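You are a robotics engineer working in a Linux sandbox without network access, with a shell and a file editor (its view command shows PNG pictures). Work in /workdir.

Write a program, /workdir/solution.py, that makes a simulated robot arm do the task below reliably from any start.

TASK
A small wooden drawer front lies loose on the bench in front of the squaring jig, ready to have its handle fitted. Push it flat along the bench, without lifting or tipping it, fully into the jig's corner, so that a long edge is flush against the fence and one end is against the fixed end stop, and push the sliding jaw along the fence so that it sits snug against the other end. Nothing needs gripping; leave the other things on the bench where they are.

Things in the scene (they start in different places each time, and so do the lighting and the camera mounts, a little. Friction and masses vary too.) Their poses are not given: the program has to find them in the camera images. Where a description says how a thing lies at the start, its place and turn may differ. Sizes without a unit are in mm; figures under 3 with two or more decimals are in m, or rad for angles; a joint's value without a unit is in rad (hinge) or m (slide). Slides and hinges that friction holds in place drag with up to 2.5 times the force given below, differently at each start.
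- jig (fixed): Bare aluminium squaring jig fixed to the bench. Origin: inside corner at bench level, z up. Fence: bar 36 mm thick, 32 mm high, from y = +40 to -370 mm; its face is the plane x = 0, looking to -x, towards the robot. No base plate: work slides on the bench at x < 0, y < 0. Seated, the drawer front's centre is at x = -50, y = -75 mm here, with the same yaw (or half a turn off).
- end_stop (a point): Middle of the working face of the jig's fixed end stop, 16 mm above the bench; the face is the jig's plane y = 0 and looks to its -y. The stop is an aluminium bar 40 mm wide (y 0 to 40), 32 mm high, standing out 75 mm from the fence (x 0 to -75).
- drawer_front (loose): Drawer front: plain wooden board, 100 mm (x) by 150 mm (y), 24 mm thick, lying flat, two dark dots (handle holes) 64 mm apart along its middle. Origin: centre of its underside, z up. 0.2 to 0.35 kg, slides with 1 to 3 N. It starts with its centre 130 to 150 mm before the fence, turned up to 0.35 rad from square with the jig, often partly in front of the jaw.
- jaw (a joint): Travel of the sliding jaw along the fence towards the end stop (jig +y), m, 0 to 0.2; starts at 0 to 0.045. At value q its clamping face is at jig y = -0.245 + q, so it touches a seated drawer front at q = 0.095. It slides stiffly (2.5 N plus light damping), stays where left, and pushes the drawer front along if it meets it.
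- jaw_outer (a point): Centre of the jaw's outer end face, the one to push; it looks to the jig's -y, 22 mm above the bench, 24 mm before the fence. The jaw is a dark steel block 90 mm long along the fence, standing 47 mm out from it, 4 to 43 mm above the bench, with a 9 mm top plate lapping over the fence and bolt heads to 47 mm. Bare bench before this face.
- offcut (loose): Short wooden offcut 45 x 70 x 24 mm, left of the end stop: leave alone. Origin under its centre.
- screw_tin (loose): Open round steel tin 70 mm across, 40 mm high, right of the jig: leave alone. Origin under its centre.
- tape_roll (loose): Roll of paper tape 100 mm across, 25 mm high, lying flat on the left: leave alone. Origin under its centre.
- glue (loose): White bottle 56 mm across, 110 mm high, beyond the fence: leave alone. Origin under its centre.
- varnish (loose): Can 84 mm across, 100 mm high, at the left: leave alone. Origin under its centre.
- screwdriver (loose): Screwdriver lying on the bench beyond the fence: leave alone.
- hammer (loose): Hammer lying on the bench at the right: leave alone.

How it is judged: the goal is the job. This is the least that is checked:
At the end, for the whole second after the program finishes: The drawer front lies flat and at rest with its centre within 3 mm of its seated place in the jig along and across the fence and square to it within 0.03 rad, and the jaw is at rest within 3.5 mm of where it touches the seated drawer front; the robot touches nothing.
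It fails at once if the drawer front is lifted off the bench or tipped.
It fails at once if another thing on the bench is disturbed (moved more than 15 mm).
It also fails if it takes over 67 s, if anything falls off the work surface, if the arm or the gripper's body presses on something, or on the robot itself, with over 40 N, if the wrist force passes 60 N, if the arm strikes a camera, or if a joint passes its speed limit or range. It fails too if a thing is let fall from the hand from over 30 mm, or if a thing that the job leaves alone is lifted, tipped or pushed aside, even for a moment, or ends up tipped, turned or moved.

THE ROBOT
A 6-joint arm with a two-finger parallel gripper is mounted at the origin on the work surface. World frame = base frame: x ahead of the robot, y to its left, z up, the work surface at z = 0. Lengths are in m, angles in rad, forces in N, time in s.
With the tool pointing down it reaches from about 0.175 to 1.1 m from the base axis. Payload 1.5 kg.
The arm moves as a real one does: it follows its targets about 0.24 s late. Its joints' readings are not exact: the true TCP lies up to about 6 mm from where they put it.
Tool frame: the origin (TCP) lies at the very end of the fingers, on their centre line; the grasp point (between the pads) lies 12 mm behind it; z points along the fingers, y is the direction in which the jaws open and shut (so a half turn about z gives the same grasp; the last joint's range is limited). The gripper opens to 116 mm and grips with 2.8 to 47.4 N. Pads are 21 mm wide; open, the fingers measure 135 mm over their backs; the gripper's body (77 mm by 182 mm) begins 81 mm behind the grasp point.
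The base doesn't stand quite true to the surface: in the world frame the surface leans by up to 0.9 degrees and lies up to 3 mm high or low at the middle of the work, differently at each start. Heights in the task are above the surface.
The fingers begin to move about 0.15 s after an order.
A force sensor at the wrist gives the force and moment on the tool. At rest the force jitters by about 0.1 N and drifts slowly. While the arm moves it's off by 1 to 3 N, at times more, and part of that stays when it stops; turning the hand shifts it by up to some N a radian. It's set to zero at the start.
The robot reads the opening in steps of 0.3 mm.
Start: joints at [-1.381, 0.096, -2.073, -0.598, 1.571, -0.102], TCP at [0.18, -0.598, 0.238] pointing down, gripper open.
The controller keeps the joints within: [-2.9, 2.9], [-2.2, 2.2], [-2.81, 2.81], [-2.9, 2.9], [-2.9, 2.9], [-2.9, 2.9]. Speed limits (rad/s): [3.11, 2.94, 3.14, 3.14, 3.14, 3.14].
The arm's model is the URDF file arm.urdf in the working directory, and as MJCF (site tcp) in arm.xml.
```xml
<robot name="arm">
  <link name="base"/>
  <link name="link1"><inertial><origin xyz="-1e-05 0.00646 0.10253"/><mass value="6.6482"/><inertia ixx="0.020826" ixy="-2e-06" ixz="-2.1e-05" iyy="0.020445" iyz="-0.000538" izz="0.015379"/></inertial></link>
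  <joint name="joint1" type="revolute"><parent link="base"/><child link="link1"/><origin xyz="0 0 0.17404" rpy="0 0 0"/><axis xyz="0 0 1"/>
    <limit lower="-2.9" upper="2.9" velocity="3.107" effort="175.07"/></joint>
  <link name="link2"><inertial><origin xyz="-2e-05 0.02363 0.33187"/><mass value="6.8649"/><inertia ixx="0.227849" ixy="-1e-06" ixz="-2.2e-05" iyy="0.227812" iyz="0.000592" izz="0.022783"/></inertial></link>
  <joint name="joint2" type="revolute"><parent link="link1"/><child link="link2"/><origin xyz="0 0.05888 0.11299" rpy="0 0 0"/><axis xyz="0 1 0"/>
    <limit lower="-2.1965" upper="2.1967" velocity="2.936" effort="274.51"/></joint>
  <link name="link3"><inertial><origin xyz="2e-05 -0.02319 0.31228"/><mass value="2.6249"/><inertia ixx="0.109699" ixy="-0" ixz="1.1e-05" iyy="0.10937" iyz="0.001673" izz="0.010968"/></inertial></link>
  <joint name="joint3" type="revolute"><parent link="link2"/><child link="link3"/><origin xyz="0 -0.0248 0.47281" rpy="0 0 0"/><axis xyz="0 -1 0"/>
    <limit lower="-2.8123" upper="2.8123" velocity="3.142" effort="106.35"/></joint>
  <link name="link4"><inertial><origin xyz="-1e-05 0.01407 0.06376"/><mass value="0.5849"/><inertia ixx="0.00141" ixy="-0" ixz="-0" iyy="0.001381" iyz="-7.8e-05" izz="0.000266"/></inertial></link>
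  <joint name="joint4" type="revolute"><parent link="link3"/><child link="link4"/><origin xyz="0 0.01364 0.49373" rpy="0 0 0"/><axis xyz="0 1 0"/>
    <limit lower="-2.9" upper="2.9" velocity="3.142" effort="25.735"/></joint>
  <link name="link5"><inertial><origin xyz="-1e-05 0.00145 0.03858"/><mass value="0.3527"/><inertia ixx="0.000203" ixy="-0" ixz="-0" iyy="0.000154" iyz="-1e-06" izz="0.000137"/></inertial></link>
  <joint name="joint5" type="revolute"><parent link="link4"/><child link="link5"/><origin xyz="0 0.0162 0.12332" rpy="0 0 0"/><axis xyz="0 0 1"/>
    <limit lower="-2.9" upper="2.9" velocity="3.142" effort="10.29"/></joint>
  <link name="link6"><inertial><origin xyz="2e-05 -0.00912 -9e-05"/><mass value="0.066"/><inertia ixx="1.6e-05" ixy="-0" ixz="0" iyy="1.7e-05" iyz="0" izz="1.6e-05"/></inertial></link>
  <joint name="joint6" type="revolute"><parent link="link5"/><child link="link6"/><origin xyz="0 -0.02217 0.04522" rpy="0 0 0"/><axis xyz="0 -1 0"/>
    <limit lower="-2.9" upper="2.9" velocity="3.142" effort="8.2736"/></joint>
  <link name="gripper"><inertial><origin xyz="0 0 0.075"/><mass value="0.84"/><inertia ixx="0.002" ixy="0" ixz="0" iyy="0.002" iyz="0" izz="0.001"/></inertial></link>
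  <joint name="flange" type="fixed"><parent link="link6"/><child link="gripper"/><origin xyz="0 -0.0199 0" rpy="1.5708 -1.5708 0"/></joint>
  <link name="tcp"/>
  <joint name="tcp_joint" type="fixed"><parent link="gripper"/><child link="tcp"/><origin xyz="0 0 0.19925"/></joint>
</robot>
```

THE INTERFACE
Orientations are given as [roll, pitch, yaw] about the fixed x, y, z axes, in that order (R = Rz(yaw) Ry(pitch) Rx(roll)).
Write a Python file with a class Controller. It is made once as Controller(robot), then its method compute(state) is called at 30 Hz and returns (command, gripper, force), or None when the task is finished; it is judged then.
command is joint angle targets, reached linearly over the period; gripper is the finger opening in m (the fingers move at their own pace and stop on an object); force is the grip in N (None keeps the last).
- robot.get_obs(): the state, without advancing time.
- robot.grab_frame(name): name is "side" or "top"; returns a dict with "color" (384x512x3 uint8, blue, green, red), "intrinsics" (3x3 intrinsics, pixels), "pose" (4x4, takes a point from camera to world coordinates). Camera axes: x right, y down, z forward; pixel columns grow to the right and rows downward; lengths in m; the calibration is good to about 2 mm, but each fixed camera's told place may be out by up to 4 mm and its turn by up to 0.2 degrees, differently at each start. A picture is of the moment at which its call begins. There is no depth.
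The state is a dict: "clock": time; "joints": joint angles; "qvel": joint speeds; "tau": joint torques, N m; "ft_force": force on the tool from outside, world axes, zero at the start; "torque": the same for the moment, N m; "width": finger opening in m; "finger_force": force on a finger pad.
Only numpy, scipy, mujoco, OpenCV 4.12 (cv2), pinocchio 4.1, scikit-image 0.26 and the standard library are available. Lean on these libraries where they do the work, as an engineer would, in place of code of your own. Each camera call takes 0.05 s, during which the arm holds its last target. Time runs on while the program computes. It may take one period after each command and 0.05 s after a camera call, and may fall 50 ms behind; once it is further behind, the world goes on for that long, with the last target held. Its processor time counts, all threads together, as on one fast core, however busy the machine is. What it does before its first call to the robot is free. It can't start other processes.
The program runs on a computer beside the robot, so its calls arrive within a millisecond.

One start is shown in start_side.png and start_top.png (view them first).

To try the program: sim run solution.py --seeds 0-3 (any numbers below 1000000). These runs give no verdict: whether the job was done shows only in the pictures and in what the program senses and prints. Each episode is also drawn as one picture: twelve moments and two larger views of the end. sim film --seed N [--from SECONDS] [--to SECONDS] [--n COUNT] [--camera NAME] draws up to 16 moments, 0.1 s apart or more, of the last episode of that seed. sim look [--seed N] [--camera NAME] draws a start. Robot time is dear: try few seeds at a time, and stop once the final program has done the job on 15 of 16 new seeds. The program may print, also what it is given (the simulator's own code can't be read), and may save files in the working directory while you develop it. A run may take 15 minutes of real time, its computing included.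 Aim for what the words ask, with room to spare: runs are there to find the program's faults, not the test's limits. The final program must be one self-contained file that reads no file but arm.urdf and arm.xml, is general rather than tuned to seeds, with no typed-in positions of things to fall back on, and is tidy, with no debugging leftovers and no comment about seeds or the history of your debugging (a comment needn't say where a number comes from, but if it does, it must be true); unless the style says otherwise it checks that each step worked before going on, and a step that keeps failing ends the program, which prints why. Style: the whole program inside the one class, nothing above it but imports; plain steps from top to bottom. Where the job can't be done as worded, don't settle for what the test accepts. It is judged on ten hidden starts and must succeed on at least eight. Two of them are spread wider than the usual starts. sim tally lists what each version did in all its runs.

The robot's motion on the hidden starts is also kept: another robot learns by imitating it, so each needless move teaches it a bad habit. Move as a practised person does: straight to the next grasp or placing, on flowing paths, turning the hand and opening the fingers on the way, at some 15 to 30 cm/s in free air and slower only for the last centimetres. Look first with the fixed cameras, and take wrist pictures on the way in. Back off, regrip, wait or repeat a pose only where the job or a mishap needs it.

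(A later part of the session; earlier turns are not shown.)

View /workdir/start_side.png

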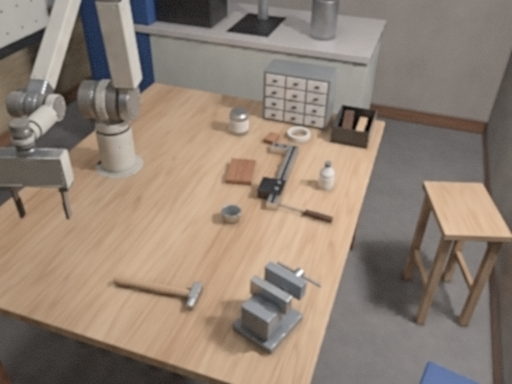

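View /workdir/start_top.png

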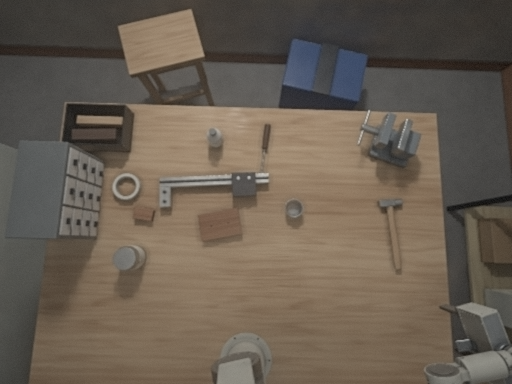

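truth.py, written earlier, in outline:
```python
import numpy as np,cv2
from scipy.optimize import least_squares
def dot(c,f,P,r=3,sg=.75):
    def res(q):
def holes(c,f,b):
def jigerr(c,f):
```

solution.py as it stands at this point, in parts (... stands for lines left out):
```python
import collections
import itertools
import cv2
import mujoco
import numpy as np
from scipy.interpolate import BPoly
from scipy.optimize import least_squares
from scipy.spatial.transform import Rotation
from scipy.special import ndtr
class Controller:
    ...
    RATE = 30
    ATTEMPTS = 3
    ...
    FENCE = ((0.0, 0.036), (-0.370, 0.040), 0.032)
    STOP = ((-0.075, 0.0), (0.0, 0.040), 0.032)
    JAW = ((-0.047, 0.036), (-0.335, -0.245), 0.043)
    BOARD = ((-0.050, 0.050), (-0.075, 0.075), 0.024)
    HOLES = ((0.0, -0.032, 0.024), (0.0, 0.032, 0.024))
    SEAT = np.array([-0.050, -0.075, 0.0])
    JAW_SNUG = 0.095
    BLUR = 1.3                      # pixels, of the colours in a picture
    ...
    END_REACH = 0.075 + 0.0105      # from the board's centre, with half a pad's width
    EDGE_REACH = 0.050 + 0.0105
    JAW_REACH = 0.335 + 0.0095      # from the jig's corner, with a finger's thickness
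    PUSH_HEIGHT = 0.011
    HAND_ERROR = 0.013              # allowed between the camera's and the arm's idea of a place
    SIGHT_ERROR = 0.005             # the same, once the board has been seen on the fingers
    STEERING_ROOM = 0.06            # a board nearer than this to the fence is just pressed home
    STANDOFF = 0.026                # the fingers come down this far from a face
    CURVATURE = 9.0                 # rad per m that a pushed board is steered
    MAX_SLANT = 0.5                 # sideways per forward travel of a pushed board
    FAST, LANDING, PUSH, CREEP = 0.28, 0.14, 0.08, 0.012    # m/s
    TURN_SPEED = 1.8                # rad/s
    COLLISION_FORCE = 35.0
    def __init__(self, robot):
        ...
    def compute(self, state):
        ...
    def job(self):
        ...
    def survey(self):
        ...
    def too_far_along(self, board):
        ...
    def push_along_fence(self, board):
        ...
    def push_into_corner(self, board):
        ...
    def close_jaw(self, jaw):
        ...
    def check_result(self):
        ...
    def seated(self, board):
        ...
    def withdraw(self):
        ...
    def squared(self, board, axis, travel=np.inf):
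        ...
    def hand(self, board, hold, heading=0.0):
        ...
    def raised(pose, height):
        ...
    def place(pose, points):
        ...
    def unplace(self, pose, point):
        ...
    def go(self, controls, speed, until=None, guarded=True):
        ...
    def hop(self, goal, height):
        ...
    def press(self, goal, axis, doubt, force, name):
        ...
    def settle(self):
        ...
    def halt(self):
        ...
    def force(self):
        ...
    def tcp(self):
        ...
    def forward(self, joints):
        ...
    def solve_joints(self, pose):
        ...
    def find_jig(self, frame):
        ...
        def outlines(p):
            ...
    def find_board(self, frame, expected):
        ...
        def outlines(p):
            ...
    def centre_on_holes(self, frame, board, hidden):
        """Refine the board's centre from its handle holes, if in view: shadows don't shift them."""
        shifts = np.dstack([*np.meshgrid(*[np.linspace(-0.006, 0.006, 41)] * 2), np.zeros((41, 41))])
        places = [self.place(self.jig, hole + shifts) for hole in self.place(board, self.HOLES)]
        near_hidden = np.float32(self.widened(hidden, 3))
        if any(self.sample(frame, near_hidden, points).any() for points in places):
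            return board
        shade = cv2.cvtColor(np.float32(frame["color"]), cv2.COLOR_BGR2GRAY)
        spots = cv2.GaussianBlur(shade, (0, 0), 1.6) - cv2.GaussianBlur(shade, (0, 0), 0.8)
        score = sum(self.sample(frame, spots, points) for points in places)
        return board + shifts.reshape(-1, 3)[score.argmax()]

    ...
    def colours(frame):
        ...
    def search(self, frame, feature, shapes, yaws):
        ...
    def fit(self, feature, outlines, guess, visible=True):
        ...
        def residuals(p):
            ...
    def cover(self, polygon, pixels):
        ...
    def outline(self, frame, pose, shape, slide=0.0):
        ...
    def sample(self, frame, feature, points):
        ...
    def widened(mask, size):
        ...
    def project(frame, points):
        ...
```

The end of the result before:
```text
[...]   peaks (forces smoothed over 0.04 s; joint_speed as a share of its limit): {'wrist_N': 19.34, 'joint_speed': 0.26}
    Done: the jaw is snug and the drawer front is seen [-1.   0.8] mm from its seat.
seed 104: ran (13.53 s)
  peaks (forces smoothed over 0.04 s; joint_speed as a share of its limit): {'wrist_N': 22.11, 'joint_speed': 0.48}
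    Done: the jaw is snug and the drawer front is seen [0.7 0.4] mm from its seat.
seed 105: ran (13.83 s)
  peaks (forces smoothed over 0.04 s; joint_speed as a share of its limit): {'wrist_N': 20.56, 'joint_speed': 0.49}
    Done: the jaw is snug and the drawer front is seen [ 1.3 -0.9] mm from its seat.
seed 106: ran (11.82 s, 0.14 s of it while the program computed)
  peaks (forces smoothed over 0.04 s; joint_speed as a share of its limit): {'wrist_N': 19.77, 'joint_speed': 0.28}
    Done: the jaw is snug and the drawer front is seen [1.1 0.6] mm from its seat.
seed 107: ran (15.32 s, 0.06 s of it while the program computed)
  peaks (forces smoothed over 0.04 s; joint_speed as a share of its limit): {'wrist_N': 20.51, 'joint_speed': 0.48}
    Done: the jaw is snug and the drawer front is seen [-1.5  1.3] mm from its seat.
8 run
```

```bash
cd /workdir; touch extra; sh mkdev.sh; sim run dev.py --seeds 107-107 | grep -v drawn; rm extra; cat > tv6.py <<'E'
import pickle,glob,os,numpy as np,cv2,solution
from truth import *
c=solution.Controller(None); rows=[]
for m in sorted(glob.glob('log/*.m'),key=os.path.getmtime):
    L,F,c.jig=pickle.load(open(m[:-1]+'pkl','rb')); f=F[-1][2]; je=jigerr(c,f)
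    print(m,((c.find_board(f,c.SEAT)-c.SEAT)*1e3).round(1),((holes(c,f,c.SEAT)-c.SEAT)*1e3).round(1),((holes(c,F[-2][2],c.SEAT)-c.SEAT)*1e3).round(1),(je*1e3).round(1))
    X,Y=np.meshgrid(np.arange(.05,-.12,-.0005),np.arange(.05,-.2,-.0005),indexing='ij')
    rows.append(cv2.convertScaleAbs(c.sample(f,f['color'],c.place(c.jig,np.dstack([X,Y,X*0+.03]))),alpha=1.4))
r=rows[-8:]; cv2.imwrite('/tmp/a.png',np.vstack([np.hstack(r[:4]),np.hstack(r[4:])]))
E
python tv6.py
```

View /tmp/a.png

```text
seed 107: ran (15.37 s, 0.06 s of it while the program computed)
  peaks (forces smoothed over 0.04 s; joint_speed as a share of its limit): {'wrist_N': 20.51, 'joint_speed': 0.48}
  printed:
    0.0 board [-137.  -169.9  -31.4] vs expected [ -3.7   1.4 -31.4] holes moved [-2.7  0.3] q 0.95
    4.6 board [-135.9 -101.9   14.1] vs expected [ 1.  -9.9 14.1] holes moved [0. 0.] q 0.93
    6.9 board [-100.3  -92.4   17.4] vs expected [ 2.8 -0.6 16.4] holes moved [-0.9 -0.3] q 0.95
    8.0 press 0 tcp-goal [ 0.1  0.7 -0.2 -0.5]
    13.2 press 1 tcp-goal [ 1.3  4.   1.2 -2.8]
    14.0 board [-51.9 -75.3  15.3] vs expected [-1.9 -0.3 15.3] holes moved [-2.4 -1.2] q 0.96
    Done: the jaw is snug and the drawer front is seen [-1.9 -0.3] mm from its seat.
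    CHECK seat error [-2.2 -1. ] jaw error -1.3
    log 0.6256
1 run
log/0.6246.m [ 0.3  0.2 -8.4] [ 0.3  0.4 -7.2] [ 0.2 -2.3 -6.5] [0.3 1.1 1.2]
log/0.6828.m [ 0.9  0.9 -2.5] [ 1.1  0.8 -3.5] [1.5 0.  6.8] [1.5 0.7 0.3]
log/0.6750.m [ 1.6  1.3 42. ] [ 0.7  1.6 -1.9] [ 2. -1. 38.] [ 0.8  2.3 -6.9]
log/0.6751.m [-0.4  0.7 -5.5] [ -0.5   0.6 -14.1] [ 0.3 -0.9 18.6] [ 0.8  2.1 -3.5]
log/0.6549.m [ 0.2  1.  12.8] [0.2 1.2 1. ] [ 0.3 -3.  14.2] [ 0.4  1.3 -1.6]
log/0.5866.m [-0.3  0.4 30.8] [-0.4  0.3 -7.5] [-0.4 -6.6  5.9] [0.6 1.3 2.8]
log/0.6196.m [ 1.5  0.2 -0.3] [ 1.4  0.1 -8.5] [ 1.2 -1.6 12.8] [ 1.9  0.4 -4.6]
log/0.5684.m [-0.5  0.7 -3.3] [-0.3  0.9  8.9] [  0.1  -1.  -16.4] [ 0.6  1.3 -0.8]
log/0.6860.m [ 1.   0.3 -2.7] [1.1 0.1 4. ] [ 1.4 -2.6  4.1] [0.8 0.6 0.8]
log/0.6548.m [ 0.5  1.7 -6.7] [ 0.3  1.6 -4.6] [ 0.6 -2.9 -3.3] [ 1.   0.9 -2.5]
log/0.6255.m [-0.8 -0.8  9.5] [-1.1 -0.7 -7.1] [-12.9  -0.5   9.5] [0.2 0.5 4.1]
log/0.5550.m [ 0.2  0.6 12.2] [  0.2   0.9 -11.3] [-4.9 -9.6 22.6] [ 1.1  0.6 -1.8]
log/0.6716.m [0.8 1.4 3.9] [ 0.8  1.5 17.3] [-0.   5.2 28.8] [ 1.6  1.7 -5.1]
log/0.6240.m [ 1.   2.7 -8.4] [ 1.   2.8 10.3] [ -5.3   4.3 173.7] [ 1.2  2.3 -3.2]
log/0.6256.m [-1.9 -0.3 15.3] [ -1.7   0.3 -35.4] [-0.1 -1.1  0.4] [0.5 1.3 4. ]
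```

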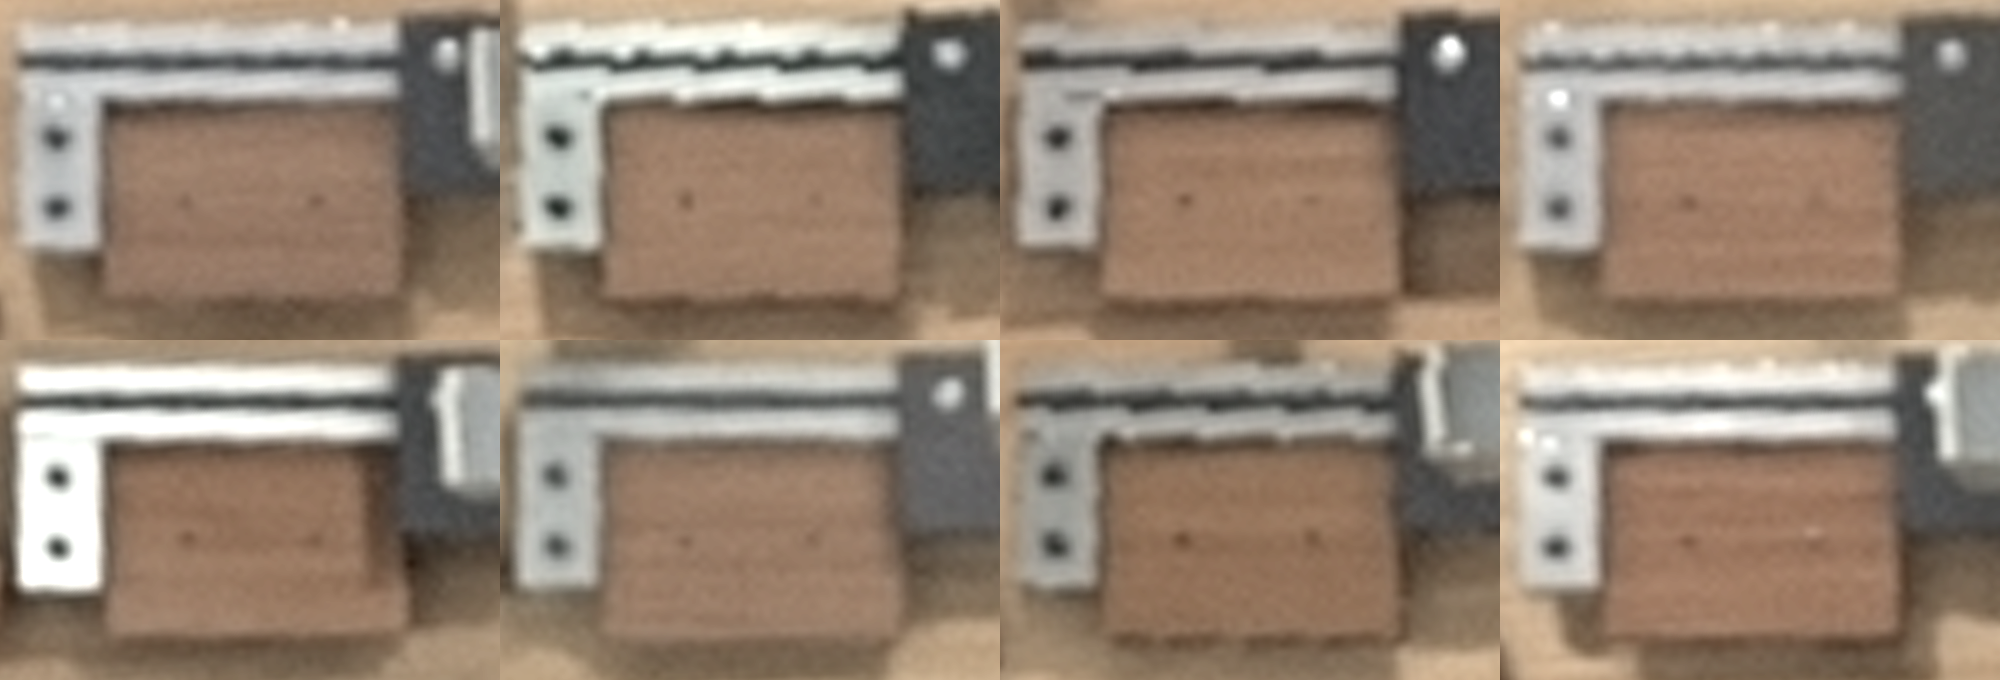

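```bash
cd /workdir; python - <<'E'
s=open('solution.py').read()
a='''        spots = cv2.GaussianBlur(shade, (0, 0), 1.6) - cv2.GaussianBlur(shade, (0, 0), 0.8)
'''
assert a in s
s=s.replace(a,'''        shade = np.minimum(shade, cv2.medianBlur(shade, 5))     # drops glints
'''+a)
open('solution.py','w').write(s)
E
python tv6.py | cut -c1-34; cat solution.py
```

```bash
cd /workdir; ls -t pics | grep _103; cp pics/$(ls -t pics | grep _103 | head -1) /tmp/b.png
```

View /tmp/b.png

```text
log/0.6246.m [ 0.6  0.2 -8.4] [ 0.
log/0.6828.m [ 0.9  0.9 -2.5] [ 1.
log/0.6750.m [ 1.6  1.3 42. ] [ 0.
log/0.6751.m [-0.4  0.7 -5.5] [ -0
log/0.6549.m [ 0.2  1.  12.8] [0.2
log/0.5866.m [-0.3  0.4 30.8] [-0.
log/0.6196.m [ 1.8  0.2 -0.3] [ 1.
log/0.5684.m [-0.2  1.  -3.3] [-0.
log/0.6860.m [ 1.   0.3 -2.7] [1.1
log/0.6548.m [ 0.8  1.4 -6.7] [ 0.
log/0.6255.m [-0.8 -0.8  9.5] [-1.
log/0.5550.m [ 0.5  0.9 12.2] [  0
log/0.6716.m [0.5 1.4 3.9] [ 0.8  
log/0.6240.m [ 1.   2.7 -8.4] [ 1.
log/0.6256.m [-1.   0.  15.3] [ -1
import collections
import itertools

import cv2
import mujoco
import numpy as np
from scipy.interpolate import BPoly
from scipy.optimize import least_squares
from scipy.spatial.transform import Rotation
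from scipy.special import ndtr


class Controller:
    """Pushes the drawer front (the board) into the jig's corner and closes the jaw on it.

    Two spread fingers steer the board; the top camera guides it and the wrist force ends
    the pushes. Board poses are (x, y, yaw) and hand poses (x, y, z, yaw), in the jig's frame.
    """

    RATE = 30
    ATTEMPTS = 3

    # Top faces, as (x range, y range, height).
    FENCE = ((0.0, 0.036), (-0.370, 0.040), 0.032)
    STOP = ((-0.075, 0.0), (0.0, 0.040), 0.032)
    JAW = ((-0.047, 0.036), (-0.335, -0.245), 0.043)
    BOARD = ((-0.050, 0.050), (-0.075, 0.075), 0.024)
    HOLES = ((0.0, -0.032, 0.024), (0.0, 0.032, 0.024))
    SEAT = np.array([-0.050, -0.075, 0.0])
    JAW_SNUG = 0.095
    BLUR = 1.3                      # pixels, of the colours in a picture

    # Where the TCP is when the fingers touch each thing that they push.
    END_REACH = 0.075 + 0.0105      # from the board's centre, with half a pad's width
    EDGE_REACH = 0.050 + 0.0105
    JAW_REACH = 0.335 + 0.0095      # from the jig's corner, with a finger's thickness
    PUSH_HEIGHT = 0.011

    HAND_ERROR = 0.013              # allowed between the camera's and the arm's idea of a place
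    SIGHT_ERROR = 0.005             # the same, once the board has been seen on the fingers
    STEERING_ROOM = 0.06            # a board nearer than this to the fence is just pressed home
    STANDOFF = 0.026                # the fingers come down this far from a face
    CURVATURE = 9.0                 # rad per m that a pushed board is steered
    MAX_SLANT = 0.5                 # sideways per forward travel of a pushed board
    FAST, LANDING, PUSH, CREEP = 0.28, 0.14, 0.08, 0.012    # m/s
    TURN_SPEED = 1.8                # rad/s
    COLLISION_FORCE = 35.0

    def __init__(self, robot):
        self.robot = robot
        self.model = mujoco.MjModel.from_xml_path("arm.xml")
        self.data = mujoco.MjData(self.model)
        self.blend = np.hanning(11)[1:-1]
        self.forces = collections.deque(maxlen=8)
        self.steps = self.job()

    def compute(self, state):
        self.state = state
        self.forces.append(state["ft_force"])
        try:
            next(self.steps)
        except StopIteration:
            return None
        self.aims.append(self.aim)
        self.joints = self.solve_joints(np.average(self.aims, axis=0, weights=self.blend))
        return self.joints, self.opening, 30.0

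    # The job. Steps are generators that yield once per period and raise RuntimeError on failure.

    def job(self):
        self.joints, self.opening, self.jig = np.array(self.state["joints"]), self.state["width"], None
        for attempt in range(1, self.ATTEMPTS + 1):
            try:
                board, jaw = self.survey()
                if self.too_far_along(board):
                    board = yield from self.push_along_fence(board)
                if not self.seated(board):
                    yield from self.push_into_corner(board)
                yield from self.close_jaw(jaw)
                self.check_result()
                return
            except RuntimeError as fault:
                print(f"Attempt {attempt} failed: {fault}.")
            if self.jig is not None:
                yield from self.withdraw()
        print("Giving up: the job kept failing for the reasons above.")

    def survey(self):
        """Find the jig, the board and the jaw's travel."""
        frame = self.robot.grab_frame("top")
        jig, jaw = self.find_jig(frame)
        self.jig = jig
        self.halt()
        redness = np.clip(self.colours(frame)[1], -0.01, 0.04)
        rough = self.search(frame, redness, [self.BOARD], jig[2] + np.arange(-1.5, 1.6, 0.1))
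        return self.find_board(frame, np.r_[self.unplace(jig, rough[:2]), rough[2] - jig[2]]), jaw

    def too_far_along(self, board):
        """Whether the corner lies too far to the side for a push on the long edge alone."""
        ahead, aside, _ = self.SEAT - self.squared(board, 0)
        return self.SEAT[0] - board[0] > self.STEERING_ROOM and aside > self.MAX_SLANT * ahead

    def push_along_fence(self, board):
        """Push the board's end until it is past the jaw and just short of the end stop's line."""
        travel = max(self.SEAT[1] - 0.017 - board[1], 0.010)
        turned = self.squared(board, 1, travel)
        goal = np.array([turned[0], board[1] + travel, turned[2]])
        # Pushing off centre helps the turn and keeps the fingers away from the jaw.
        hold = (np.clip(-0.035 * board[2], -0.012, 0.012), -self.END_REACH)
        touch, *path = (self.hand(pose, hold, -np.pi / 2) for pose in (board, turned, goal))
        self.opening = 0.050
        yield from self.hop(touch - (0, self.STANDOFF, 0, 0), 0.13)
        for pose in (touch, *path):
            yield from self.go([pose], self.PUSH)
        yield from self.go([self.aim - (0, 0.024, 0, 0)], 0.05)
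        return self.find_board(self.robot.grab_frame("top"), goal)

    def push_into_corner(self, board):
        """Push the board's long edge, slanting towards the end stop, until the fence is felt."""
        # A hair's gap keeps the board from jamming on the end stop; the jaw takes it up.
        goal = self.SEAT - (0, 0.002, 0)
        hold, doubt = (-self.EDGE_REACH, 0), self.HAND_ERROR
        self.opening = 0.090
        yield from self.hop(self.hand(board, (hold[0] - self.STANDOFF, 0)), 0.08)
        if self.SEAT[0] - board[0] > self.STEERING_ROOM:
            turned = self.squared(board, 0)
            turned[1] = min(turned[1], goal[1] - 0.010)
            lined_up = goal - (self.SIGHT_ERROR, 0, 0)
            near = lined_up + (turned - lined_up) * 0.02 / max(lined_up[0] - turned[0], 0.02)
            for pose in (board, turned, near):
                yield from self.go([self.hand(pose, hold)], self.PUSH)
            # Seeing how the board sits on the fingers cancels the error between camera and arm.
            fingers = self.tcp()[[0, 1, 3]]
            expected = np.r_[self.place(fingers, (self.EDGE_REACH, 0)), fingers[2]]
            seen = self.find_board(self.robot.grab_frame("top"), expected)
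            hold, doubt = -self.unplace(fingers, seen[:2]), self.SIGHT_ERROR
        yield from self.press(self.hand(goal, hold), 0, doubt, 7.0, "the fence")
        yield from self.go([self.aim - (0.015, 0, 0, 0)], self.PUSH)

    def close_jaw(self, jaw):
        """Push the jaw with the shut fingers until it is felt to clamp the board."""
        snug = np.array([-0.032, self.JAW_SNUG - self.JAW_REACH, 0.021, 0.0])
        self.opening = 0.0
        yield from self.hop(snug - (0, self.JAW_SNUG - jaw + self.STANDOFF + 0.004, 0, 0), 0.13)
        yield from self.press(snug, 1, self.HAND_ERROR, 15.0, "the jaw's clamping")
        away = self.aim - (0, 0.05, 0, 0)
        yield from self.go([away, self.raised(away, 0.10)], self.FAST)
        yield from self.settle()

    def check_result(self):
        board = self.find_board(self.robot.grab_frame("top"), self.SEAT)
        offset = np.round(1000 * (board - self.SEAT)[:2], 1)
        if not self.seated(board):
            raise RuntimeError(f"the drawer front is {offset} mm off its seat")
        print(f"Done: the jaw is snug and the drawer front is seen {offset} mm from its seat.")

    def seated(self, board):
        """A centre this close to both faces of the corner also leaves no room to be out of square."""
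        gaps = (self.SEAT - board)[:2]
        return np.all((-0.005 < gaps) & (gaps < 0.002))

    def withdraw(self):
        """After a fault, ease off whatever is touched and clear the camera's view of the jig."""
        force = self.force()
        ease = self.aim + np.r_[0.012 * force[:2] / max(np.linalg.norm(force[:2]), 5.0), 0, 0]
        clear = np.array([-0.28, self.aim[1], 0.12, self.aim[3]])
        yield from self.go([ease], self.PUSH, guarded=False)
        yield from self.go([self.raised(ease, 0.14), clear], self.FAST, guarded=False)
        yield from self.settle()

    # Pushing geometry.

    def squared(self, board, axis, travel=np.inf):
        """The board's pose after it is steered towards square while it advances along a jig axis."""
        length = min(abs(board[2]) / self.CURVATURE, travel)
        turn = -np.sign(board[2]) * self.CURVATURE * length
        return board + np.r_[self.place((0, 0, board[2] + turn / 2), length * np.eye(2)[axis]), turn]

    def hand(self, board, hold, heading=0.0):
        """The hand's pose with the TCP at the point `hold` of the board's frame."""
        return np.r_[self.place(board, hold), self.PUSH_HEIGHT, board[2] + heading]

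    @staticmethod
    def raised(pose, height):
        return np.r_[pose[:2], height, pose[3]]

    @staticmethod
    def place(pose, points):
        """Take points from the frame at (x, y, yaw) to its parent frame."""
        c, s = np.cos(pose[2]), np.sin(pose[2])
        points = np.array(points, float)
        points[..., :2] = points[..., :2] @ np.array([[c, s], [-s, c]]) + pose[:2]
        return points

    def unplace(self, pose, point):
        return self.place((0, 0, -pose[2]), np.r_[point[:2] - pose[:2], point[2:]])

    # Motion. Steps move self.aim; compute() averages the latest aims, so that moves flow together.

    def go(self, controls, speed, until=None, guarded=True):
        """Follow a Bezier curve from the present aim. Returns whether `until` ended the move."""
        curve = BPoly(np.array([self.aim, *controls])[:, None], [0, 1])
        knots = np.linspace(0, 1, 100)
        moves = np.diff(curve(knots), axis=0)
        spans = np.maximum(np.linalg.norm(moves[:, :3], axis=1) / speed, np.abs(moves[:, 3]) / self.TURN_SPEED)
        times = np.r_[0, np.cumsum(spans)]
        for time in np.linspace(0, times[-1], round(times[-1] * self.RATE) + 1)[1:]:
            self.aim = curve(np.interp(time, times, knots))
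            yield
            if guarded and np.linalg.norm(self.force()) > self.COLLISION_FORCE:
                self.halt()
                raise RuntimeError(f"the hand was blocked at {np.round(self.aim[:3], 3)} in the jig's frame")
            if until and until():
                self.halt()
                return True
        return False

    def hop(self, goal, height):
        """Arc through free air and come straight down on the goal."""
        rise = self.raised(self.aim, max(height, self.aim[2]))
        yield from self.go([rise, self.raised(goal, height), self.raised(goal, goal[2] + 0.03)], self.FAST)
        yield from self.go([goal], self.LANDING)

    def press(self, goal, axis, doubt, force, name):
        """Push along a jig axis, creeping from `doubt` before the goal, until `force` more is felt."""
        step = np.eye(4)[axis]
        before = self.place((0, 0, -self.jig[2]), np.mean(self.forces, axis=0))[axis]
        yield from self.go([goal - doubt * step], self.PUSH)
        # The aim runs on past the goal because the arm lags behind it and gives under load.
        felt = yield from self.go([goal + (doubt + 0.015) * step], self.CREEP,
                                  until=lambda: before - self.force()[axis] > force)
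        if not felt or self.aim[axis] < goal[axis] - doubt - 0.004:
            self.halt()
            raise RuntimeError(f"{name} was not felt where it should be")

    def settle(self):
        """Let the arm catch up with the aim."""
        for _ in range(self.RATE):
            if np.linalg.norm((self.tcp() - self.aim)[:3]) < 0.008:
                return
            yield

    def halt(self):
        self.aim = self.tcp()
        self.aims = collections.deque([self.aim] * len(self.blend), len(self.blend))

    def force(self):
        return self.place((0, 0, -self.jig[2]), self.forces[-1])

    def tcp(self):
        position, axes = self.forward(self.state["joints"])
        return np.r_[self.unplace(self.jig, position), np.arctan2(axes[1, 0], axes[0, 0]) - self.jig[2]]

    def forward(self, joints):
        self.data.qpos[:] = joints
        mujoco.mj_kinematics(self.model, self.data)
        site = self.data.site("tcp")
        return site.xpos.copy(), site.xmat.reshape(3, 3).copy()

    def solve_joints(self, pose):
        """Newton steps from the last joint targets to a hand pose with the tool pointing down."""
        goal = self.place(self.jig, pose[:3])
        goal_axes = Rotation.from_euler("xyz", [np.pi, 0, pose[3] + self.jig[2]]).as_matrix()
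        joints, jacobian = self.joints.copy(), np.zeros((6, 6))
        for _ in range(3):
            position, axes = self.forward(joints)
            mujoco.mj_comPos(self.model, self.data)
            mujoco.mj_jacSite(self.model, self.data, jacobian[:3], jacobian[3:], self.model.site("tcp").id)
            error = np.r_[goal - position, Rotation.from_matrix(goal_axes @ axes.T).as_rotvec()]
            joints += np.linalg.solve(jacobian, error)
        return joints

    # Vision. A template search gives a rough pose and a silhouette fit refines it.

    def find_jig(self, frame):
        """The jig's pose in the world, and the jaw's travel."""
        greyness = np.clip(self.colours(frame)[0], 0, 0.35)
        jig = self.search(frame, greyness, [self.FENCE, self.STOP], np.arange(-0.7, 0.71, 0.05))
        travels = np.arange(0, 0.2, 0.005)
        y, travel = np.meshgrid(np.linspace(*self.JAW[1], 19), travels)
        overhang = np.dstack([np.full_like(y, self.JAW[0][0] / 2), y + travel, np.full_like(y, self.JAW[2])])
        jaw = travels[self.sample(frame, greyness, self.place(jig, overhang)).mean(axis=1).argmax()]

        def outlines(p):
            parts = (self.FENCE, 0), (self.STOP, 0), (self.JAW, p[3])
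            return [self.outline(frame, p, shape, slide) for shape, slide in parts]

        found, quality = self.fit(greyness, outlines, np.r_[jig, jaw])
        if quality < 0.7:
            raise RuntimeError("the jig was not found in the top picture")
        return found[:3], found[3]

    def find_board(self, frame, expected):
        """The board's pose, fitted near the expected one where the arm and the jig don't hide it."""
        greyness, redness = self.colours(frame)
        hidden = np.uint8(cv2.blur(greyness, (3, 3)) > 0.2)

        def outlines(p):
            return [self.outline(frame, np.r_[self.place(self.jig, p[:2]), p[2] + self.jig[2]], self.BOARD)]

        board, quality = self.fit(redness, outlines, expected, ~self.widened(hidden, 7))
        if quality < 0.5 or np.linalg.norm((board - expected)[:2]) > 0.025:
            raise RuntimeError("the drawer front was not seen where it should be")
        return self.centre_on_holes(frame, board, hidden)

    def centre_on_holes(self, frame, board, hidden):
        """Refine the board's centre from its handle holes, if in view: shadows don't shift them."""
        shifts = np.dstack([*np.meshgrid(*[np.linspace(-0.006, 0.006, 41)] * 2), np.zeros((41, 41))])
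        places = [self.place(self.jig, hole + shifts) for hole in self.place(board, self.HOLES)]
        near_hidden = np.float32(self.widened(hidden, 3))
        if any(self.sample(frame, near_hidden, points).any() for points in places):
            return board
        shade = cv2.cvtColor(np.float32(frame["color"]), cv2.COLOR_BGR2GRAY)
        shade = np.minimum(shade, cv2.medianBlur(shade, 5))     # drops glints
        spots = cv2.GaussianBlur(shade, (0, 0), 1.6) - cv2.GaussianBlur(shade, (0, 0), 0.8)
        score = sum(self.sample(frame, spots, points) for points in places)
        return board + shifts.reshape(-1, 3)[score.argmax()]

    @staticmethod
    def colours(frame):
        """How much greyer and how much redder than the bench each pixel is, whatever its shade."""
        picture = frame["color"].astype(np.float32)
        middle = tuple(slice(size // 4, 3 * size // 4) for size in picture.shape[:2])
        bench = np.median(picture[middle].reshape(-1, 3), axis=0)
        relative = np.log((picture + 4) / (bench + 4))
        # This direction in colour space is blind both to greys and to the bench's own colour.
        red = np.cross(np.ones(3, np.float32), bench)
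        return relative[..., 0] - relative[..., 2], picture @ red / (np.linalg.norm(red) * bench.mean())

    def search(self, frame, feature, shapes, yaws):
        """The world pose at which the shapes best match a plan view of the bench before the robot."""
        cell, margin = 0.005, 0.025
        x, y = np.meshgrid(np.arange(0.2, 1.0, cell), np.arange(-0.55, 0.55, cell))
        plan = self.sample(frame, feature, np.dstack([x, y, np.full_like(x, shapes[0][2])]))
        rectangles = np.array([list(itertools.product(*shape[:2])) for shape in shapes])[:, [0, 1, 3, 2]]
        matches = []
        for yaw in yaws:
            corners = self.place((0, 0, yaw), rectangles)
            low, high = corners.min(axis=(0, 1)) - margin, corners.max(axis=(0, 1)) + margin
            template = np.zeros(((high - low) / cell).astype(int)[::-1], np.float32)
            for polygon in corners:
                cv2.fillConvexPoly(template, np.int32((polygon - low) / cell * 16), 1.0, shift=4)
            _, score, _, (i, j) = cv2.minMaxLoc(cv2.matchTemplate(plan, template, cv2.TM_CCOEFF_NORMED))
            matches.append((score, x[j, i] - low[0], y[j, i] - low[1], yaw))
        return np.array(max(matches)[1:])

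    def fit(self, feature, outlines, guess, visible=True):
        """Fit a blurred silhouette to a feature image. Also returns the share of variance explained."""
        region = np.zeros(feature.shape, np.uint8)
        for polygon in outlines(guess):
            cv2.fillConvexPoly(region, np.int32(polygon), 1)
        rows, columns = np.nonzero(self.widened(region, 17) & visible)
        if len(rows) < 200:
            return guess, 0.0
        pixels, seen = np.c_[columns, rows], feature[rows, columns]

        def residuals(p):
            cover = np.max([self.cover(polygon, pixels) for polygon in outlines(p)], axis=0)
            basis = np.c_[np.ones_like(cover), cover]
            return basis @ np.linalg.lstsq(basis, seen, rcond=None)[0] - seen

        result = least_squares(residuals, guess, x_scale=0.01, max_nfev=12, xtol=1e-4)
        return result.x, 1 - np.var(result.fun) / np.var(seen)

    def cover(self, polygon, pixels):
        """How much of each pixel a convex polygon covers, given the lens's blur."""
        edges = np.roll(polygon, -1, axis=0) - polygon
        normals = edges[:, ::-1] * (1, -1) / np.linalg.norm(edges, axis=1, keepdims=True)
        outside = (pixels @ normals.T - (polygon * normals).sum(axis=1)).max(axis=1)
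        return ndtr(-outside / self.BLUR)

    def outline(self, frame, pose, shape, slide=0.0):
        """A shape's outline in the picture, as a convex polygon."""
        corners = np.array(list(itertools.product(*shape[:2], shape[2:]))) + (0, slide, 0)
        pixels = self.project(frame, self.place(pose, corners))
        return pixels[cv2.convexHull(np.float32(pixels), returnPoints=False)[:, 0]]

    def sample(self, frame, feature, points):
        return cv2.remap(feature, np.float32(self.project(frame, points)), None, cv2.INTER_CUBIC)

    @staticmethod
    def widened(mask, size):
        return cv2.dilate(mask, np.ones((size, size), np.uint8)) > 0

    @staticmethod
    def project(frame, points):
        pose = frame["pose"]
        rays = (points - pose[:3, 3]) @ pose[:3, :3] @ frame["intrinsics"].T
        return rays[..., :2] / rays[..., 2:]
```

```text
film_58_103.png
```

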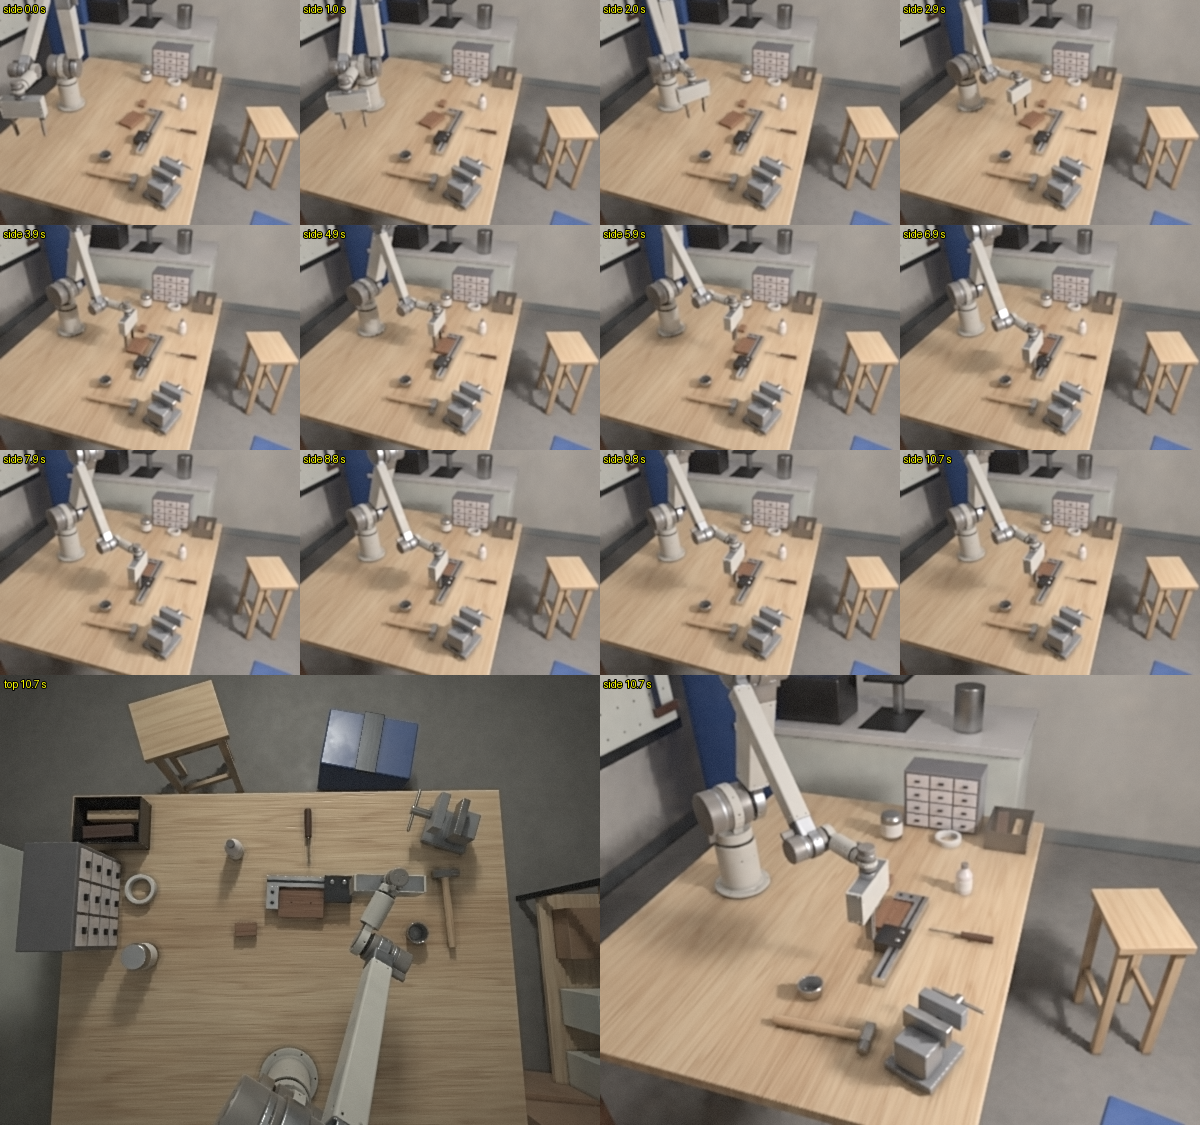

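```bash
cd /workdir; python - <<'E'
s=open('solution.py').read()
s=s.replace("""        jig, jaw = self.find_jig(frame)
        self.jig = jig
""","""        self.jig, jaw = self.find_jig(frame)
""").replace("[self.BOARD], jig[2] +","[self.BOARD], self.jig[2] +").replace("np.r_[self.unplace(jig, rough[:2]), rough[2] - jig[2]]","np.r_[self.unplace(self.jig, rough[:2]), rough[2] - self.jig[2]]")
s=s.replace("each pixel is, whatever its shade.","each pixel is.")
s=s.replace("""        self.joints, self.opening, self.jig = np.array(self.state["joints"]), self.state["width"], None
""","""        self.joints, self.opening = np.array(self.state["joints"]), self.state["width"]
""").replace("        self.steps = self.job()\n","        self.jig = None\n        self.steps = self.job()\n")
open('solution.py','w').write(s)
E
sim run solution.py --seeds 200-207 | grep -v "drawn\|printed"; sim run solution.py --seeds 208-215 | grep -v "drawn\|printed"
python - <<'E'
import cv2,glob,numpy as np
r=[cv2.resize(cv2.imread(glob.glob(f'/workdir/pics/film_*_{k}.png')[0])[815:1005,110:430],None,fx=1.55,fy=1.55,interpolation=cv2.INTER_CUBIC) for k in range(200,216)]
cv2.imwrite('/tmp/a.png',np.vstack([np.hstack(r[i*4:i*4+4]) for i in range(4)]))
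E
```

View /tmp/a.png

```text
seed 200: ran (14.29 s, 0.09 s of it while the program computed)
  peaks (forces smoothed over 0.04 s; joint_speed as a share of its limit): {'wrist_N': 22.93, 'joint_speed': 0.49}
    Done: the jaw is snug and the drawer front is seen [-0.6  0.6] mm from its seat.
seed 201: ran (14.06 s, 0.16 s of it while the program computed)
  peaks (forces smoothed over 0.04 s; joint_speed as a share of its limit): {'wrist_N': 18.1, 'joint_speed': 0.51}
    Done: the jaw is snug and the drawer front is seen [0.8 0.8] mm from its seat.
seed 202: ran (15.03 s, 0.23 s of it while the program computed)
  peaks (forces smoothed over 0.04 s; joint_speed as a share of its limit): {'wrist_N': 20.13, 'joint_speed': 0.46}
    Done: the jaw is snug and the drawer front is seen [0.3 1.1] mm from its seat.
seed 203: ran (13.88 s, 0.18 s of it while the program computed)
  peaks (forces smoothed over 0.04 s; joint_speed as a share of its limit): {'wrist_N': 23.72, 'joint_speed': 0.49}
    Done: the jaw is snug and the drawer front is seen [-1.2  0.2] mm from its seat.
seed 204: ran (15.3 s, 0.07 s of it while the program computed)
  peaks (forces smoothed over 0.04 s; joint_speed as a share of its limit): {'wrist_N': 24.49, 'joint_speed': 0.5}
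    Done: the jaw is snug and the drawer front is seen [ 0.3 -0.2] mm from its seat.
seed 205: ran (13.52 s, 0.08 s of it while the program computed)
  peaks (forces smoothed over 0.04 s; joint_speed as a share of its limit): {'wrist_N': 24.18, 'joint_speed': 0.51}
    Done: the jaw is snug and the drawer front is seen [1.5 0.4] mm from its seat.
seed 206: ran (11.92 s)
  peaks (forces smoothed over 0.04 s; joint_speed as a share of its limit): {'wrist_N': 18.76, 'joint_speed': 0.24}
    Done: the jaw is snug and the drawer front is seen [-0.5  1.3] mm from its seat.
seed 207: ran (11.47 s, 0.12 s of it while the program computed)
  peaks (forces smoothed over 0.04 s; joint_speed as a share of its limit): {'wrist_N': 23.19, 'joint_speed': 0.27}
    Done: the jaw is snug and the drawer front is seen [-0.6 -1. ] mm from its seat.
8 run
seed 208: ran (12.05 s, 0.17 s of it while the program computed)
  peaks (forces smoothed over 0.04 s; joint_speed as a share of its limit): {'wrist_N': 19.46, 'joint_speed': 0.26}
    Done: the jaw is snug and the drawer front is seen [1.6 0.1] mm from its seat.
seed 209: ran (14.57 s, 0.17 s of it while the program computed)
  peaks (forces smoothed over 0.04 s; joint_speed as a share of its limit): {'wrist_N': 20.75, 'joint_speed': 0.46}
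    Done: the jaw is snug and the drawer front is seen [-0.2  1.3] mm from its seat.
seed 210: ran (15.22 s, 0.19 s of it while the program computed)
  peaks (forces smoothed over 0.04 s; joint_speed as a share of its limit): {'wrist_N': 22.99, 'joint_speed': 0.49}
    Done: the jaw is snug and the drawer front is seen [0.2 0.7] mm from its seat.
seed 211: ran (13.63 s, 0.2 s of it while the program computed)
  peaks (forces smoothed over 0.04 s; joint_speed as a share of its limit): {'wrist_N': 21.82, 'joint_speed': 0.52}
    Done: the jaw is snug and the drawer front is seen [1.8 1.3] mm from its seat.
seed 212: ran (14.57 s, 0.13 s of it while the program computed)
  peaks (forces smoothed over 0.04 s; joint_speed as a share of its limit): {'wrist_N': 18.94, 'joint_speed': 0.49}
    Done: the jaw is snug and the drawer front is seen [1.1 0.9] mm from its seat.
seed 213: ran (12.13 s, 0.22 s of it while the program computed)
  peaks (forces smoothed over 0.04 s; joint_speed as a share of its limit): {'wrist_N': 19.23, 'joint_speed': 0.26}
    Done: the jaw is snug and the drawer front is seen [0.1 0.3] mm from its seat.
seed 214: ran (14.71 s, 0.17 s of it while the program computed)
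  peaks (forces smoothed over 0.04 s; joint_speed as a share of its limit): {'wrist_N': 18.63, 'joint_speed': 0.49}
    Done: the jaw is snug and the drawer front is seen [-0.2  0.6] mm from its seat.
seed 215: ran (11.92 s, 0.17 s of it while the program computed)
  peaks (forces smoothed over 0.04 s; joint_speed as a share of its limit): {'wrist_N': 21.04, 'joint_speed': 0.22}
    Done: the jaw is snug and the drawer front is seen [0.2 0.6] mm from its seat.
8 run
```

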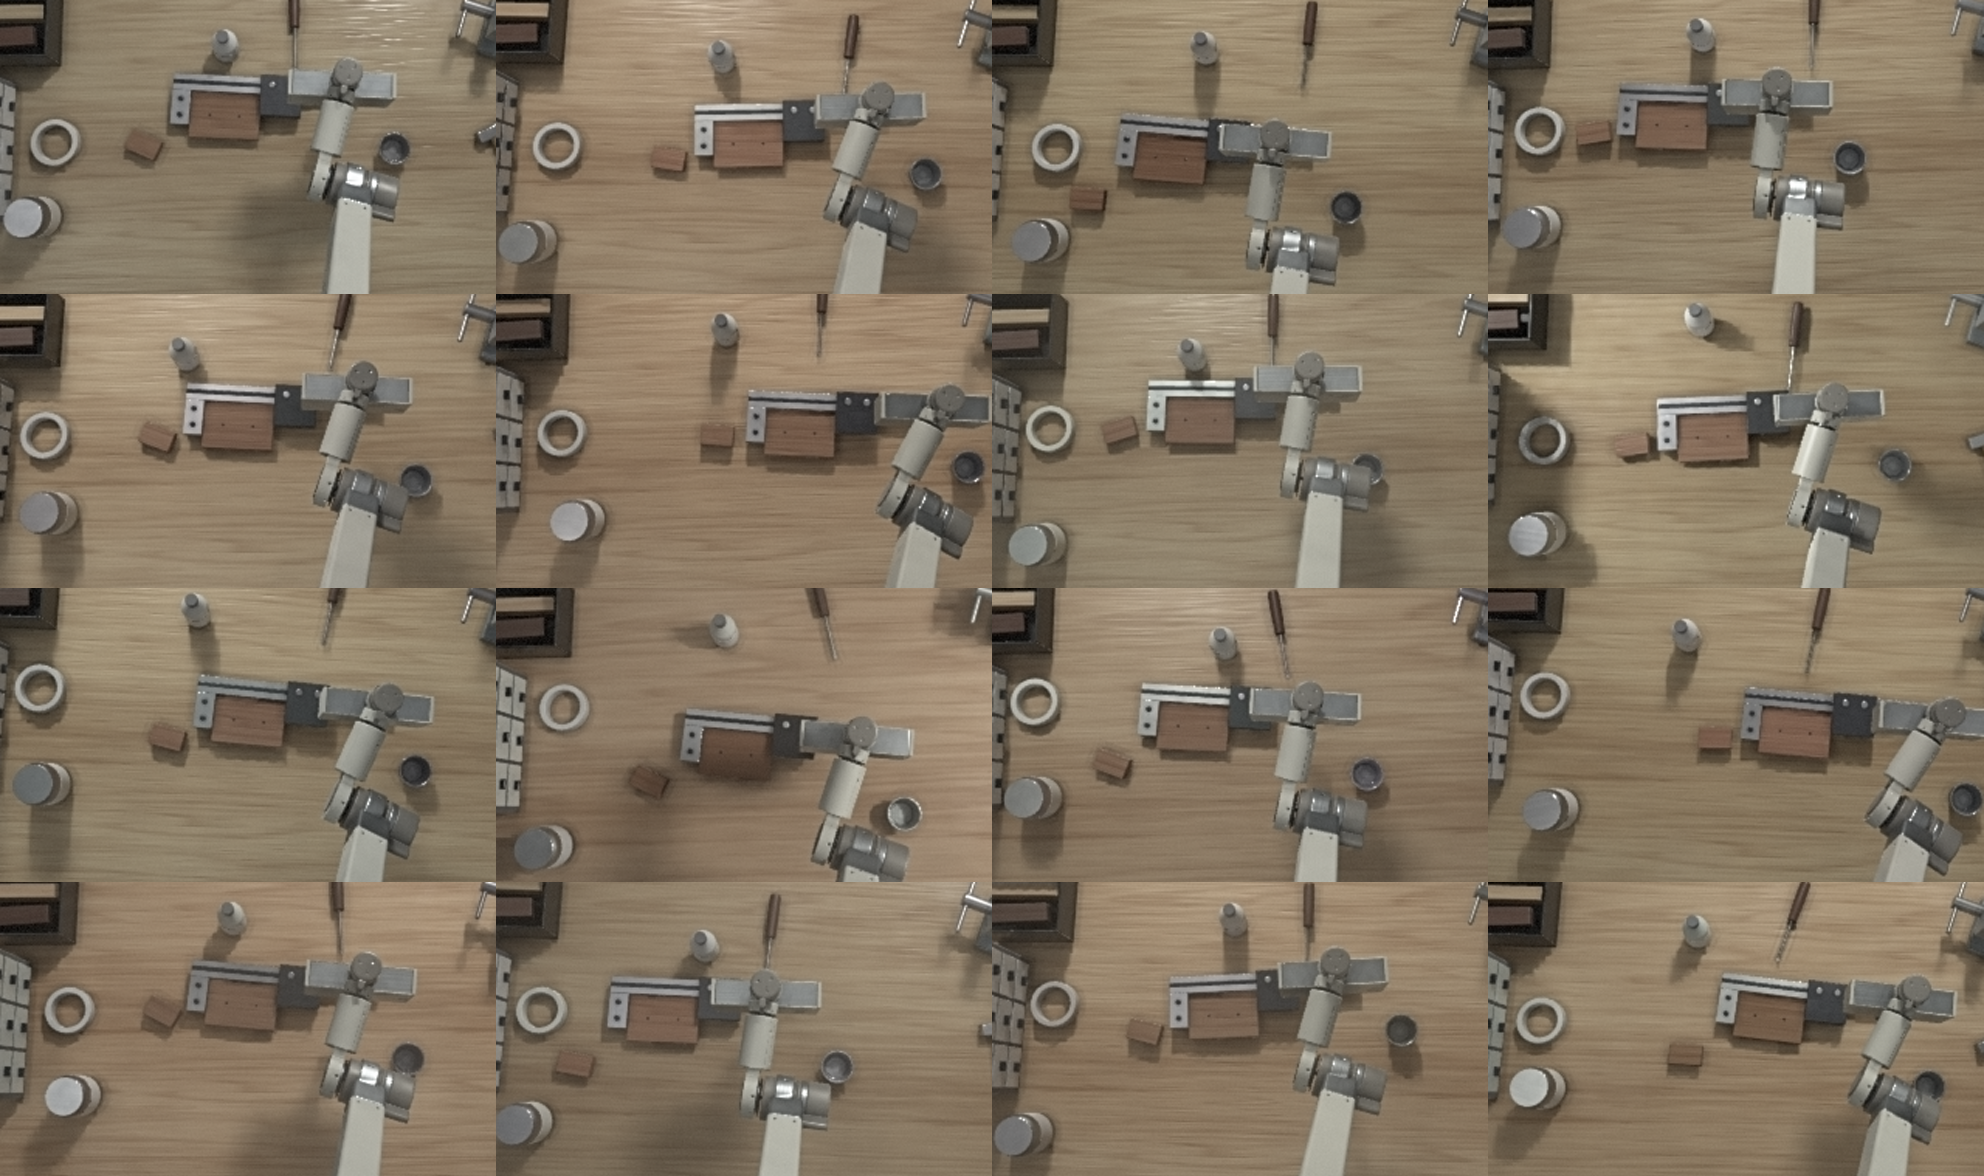

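```bash
cd /workdir; sim tally | cut -c1-220 | tail -40; mkdir -p /tmp/scratch; mv cap.py vis.py dev.py probe.py inj?.py tv*.py truth.py show.py fr.py mkdev.sh data log /tmp/scratch; rm -rf __pycache__; ls
```

```text
version 1, cap.py: 24 runs, on seeds 0-23; peak wrist force 0 N, highest fall 0 mm, largest shift of a thing to be left alone 0 mm
version 2, dev.py: 1 runs, on seeds 6; peak wrist force 61 N, highest fall 0 mm, largest shift of a thing to be left alone 0 mm
version 3, dev.py: 1 runs, on seeds 6; peak wrist force 61 N, highest fall 0 mm, largest shift of a thing to be left alone 0 mm
version 4, dev.py: 1 runs, on seeds 6; peak wrist force 19 N, highest fall 0 mm, largest shift of a thing to be left alone 0 mm
version 5, dev.py: 4 runs, on seeds 0-3; peak wrist force 29 N, highest fall 0 mm, largest shift of a thing to be left alone 0 mm
version 6, probe.py: 9 runs, on seeds 30-37; peak wrist force 65 N, highest fall 0 mm, largest shift of a thing to be left alone 0 mm
version 7, dev.py: 6 runs, on seeds 4-9; peak wrist force 20 N, highest fall 0 mm, largest shift of a thing to be left alone 0 mm
version 8, inj1.py: 1 runs, on seeds 10; peak wrist force 19 N, highest fall 0 mm, largest shift of a thing to be left alone 0 mm
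version 9, inj2.py: 3 runs, on seeds 11-13; peak wrist force 23 N, highest fall 0 mm, largest shift of a thing to be left alone 0 mm
version 10, solution.py: 8 runs, on seeds 100-107; peak wrist force 23 N, highest fall 0 mm, largest shift of a thing to be left alone 0 mm
version 11, dev.py: 1 runs, on seeds 107; peak wrist force 20 N, highest fall 0 mm, largest shift of a thing to be left alone 0 mm
version 12, solution.py as it stands: 16 runs, on seeds 200-215; peak wrist force 24 N, highest fall 0 mm, largest shift of a thing to be left alone 0 mm
arm.urdf
arm.xml
pics
solution.py
start_side.png
start_top.png
```

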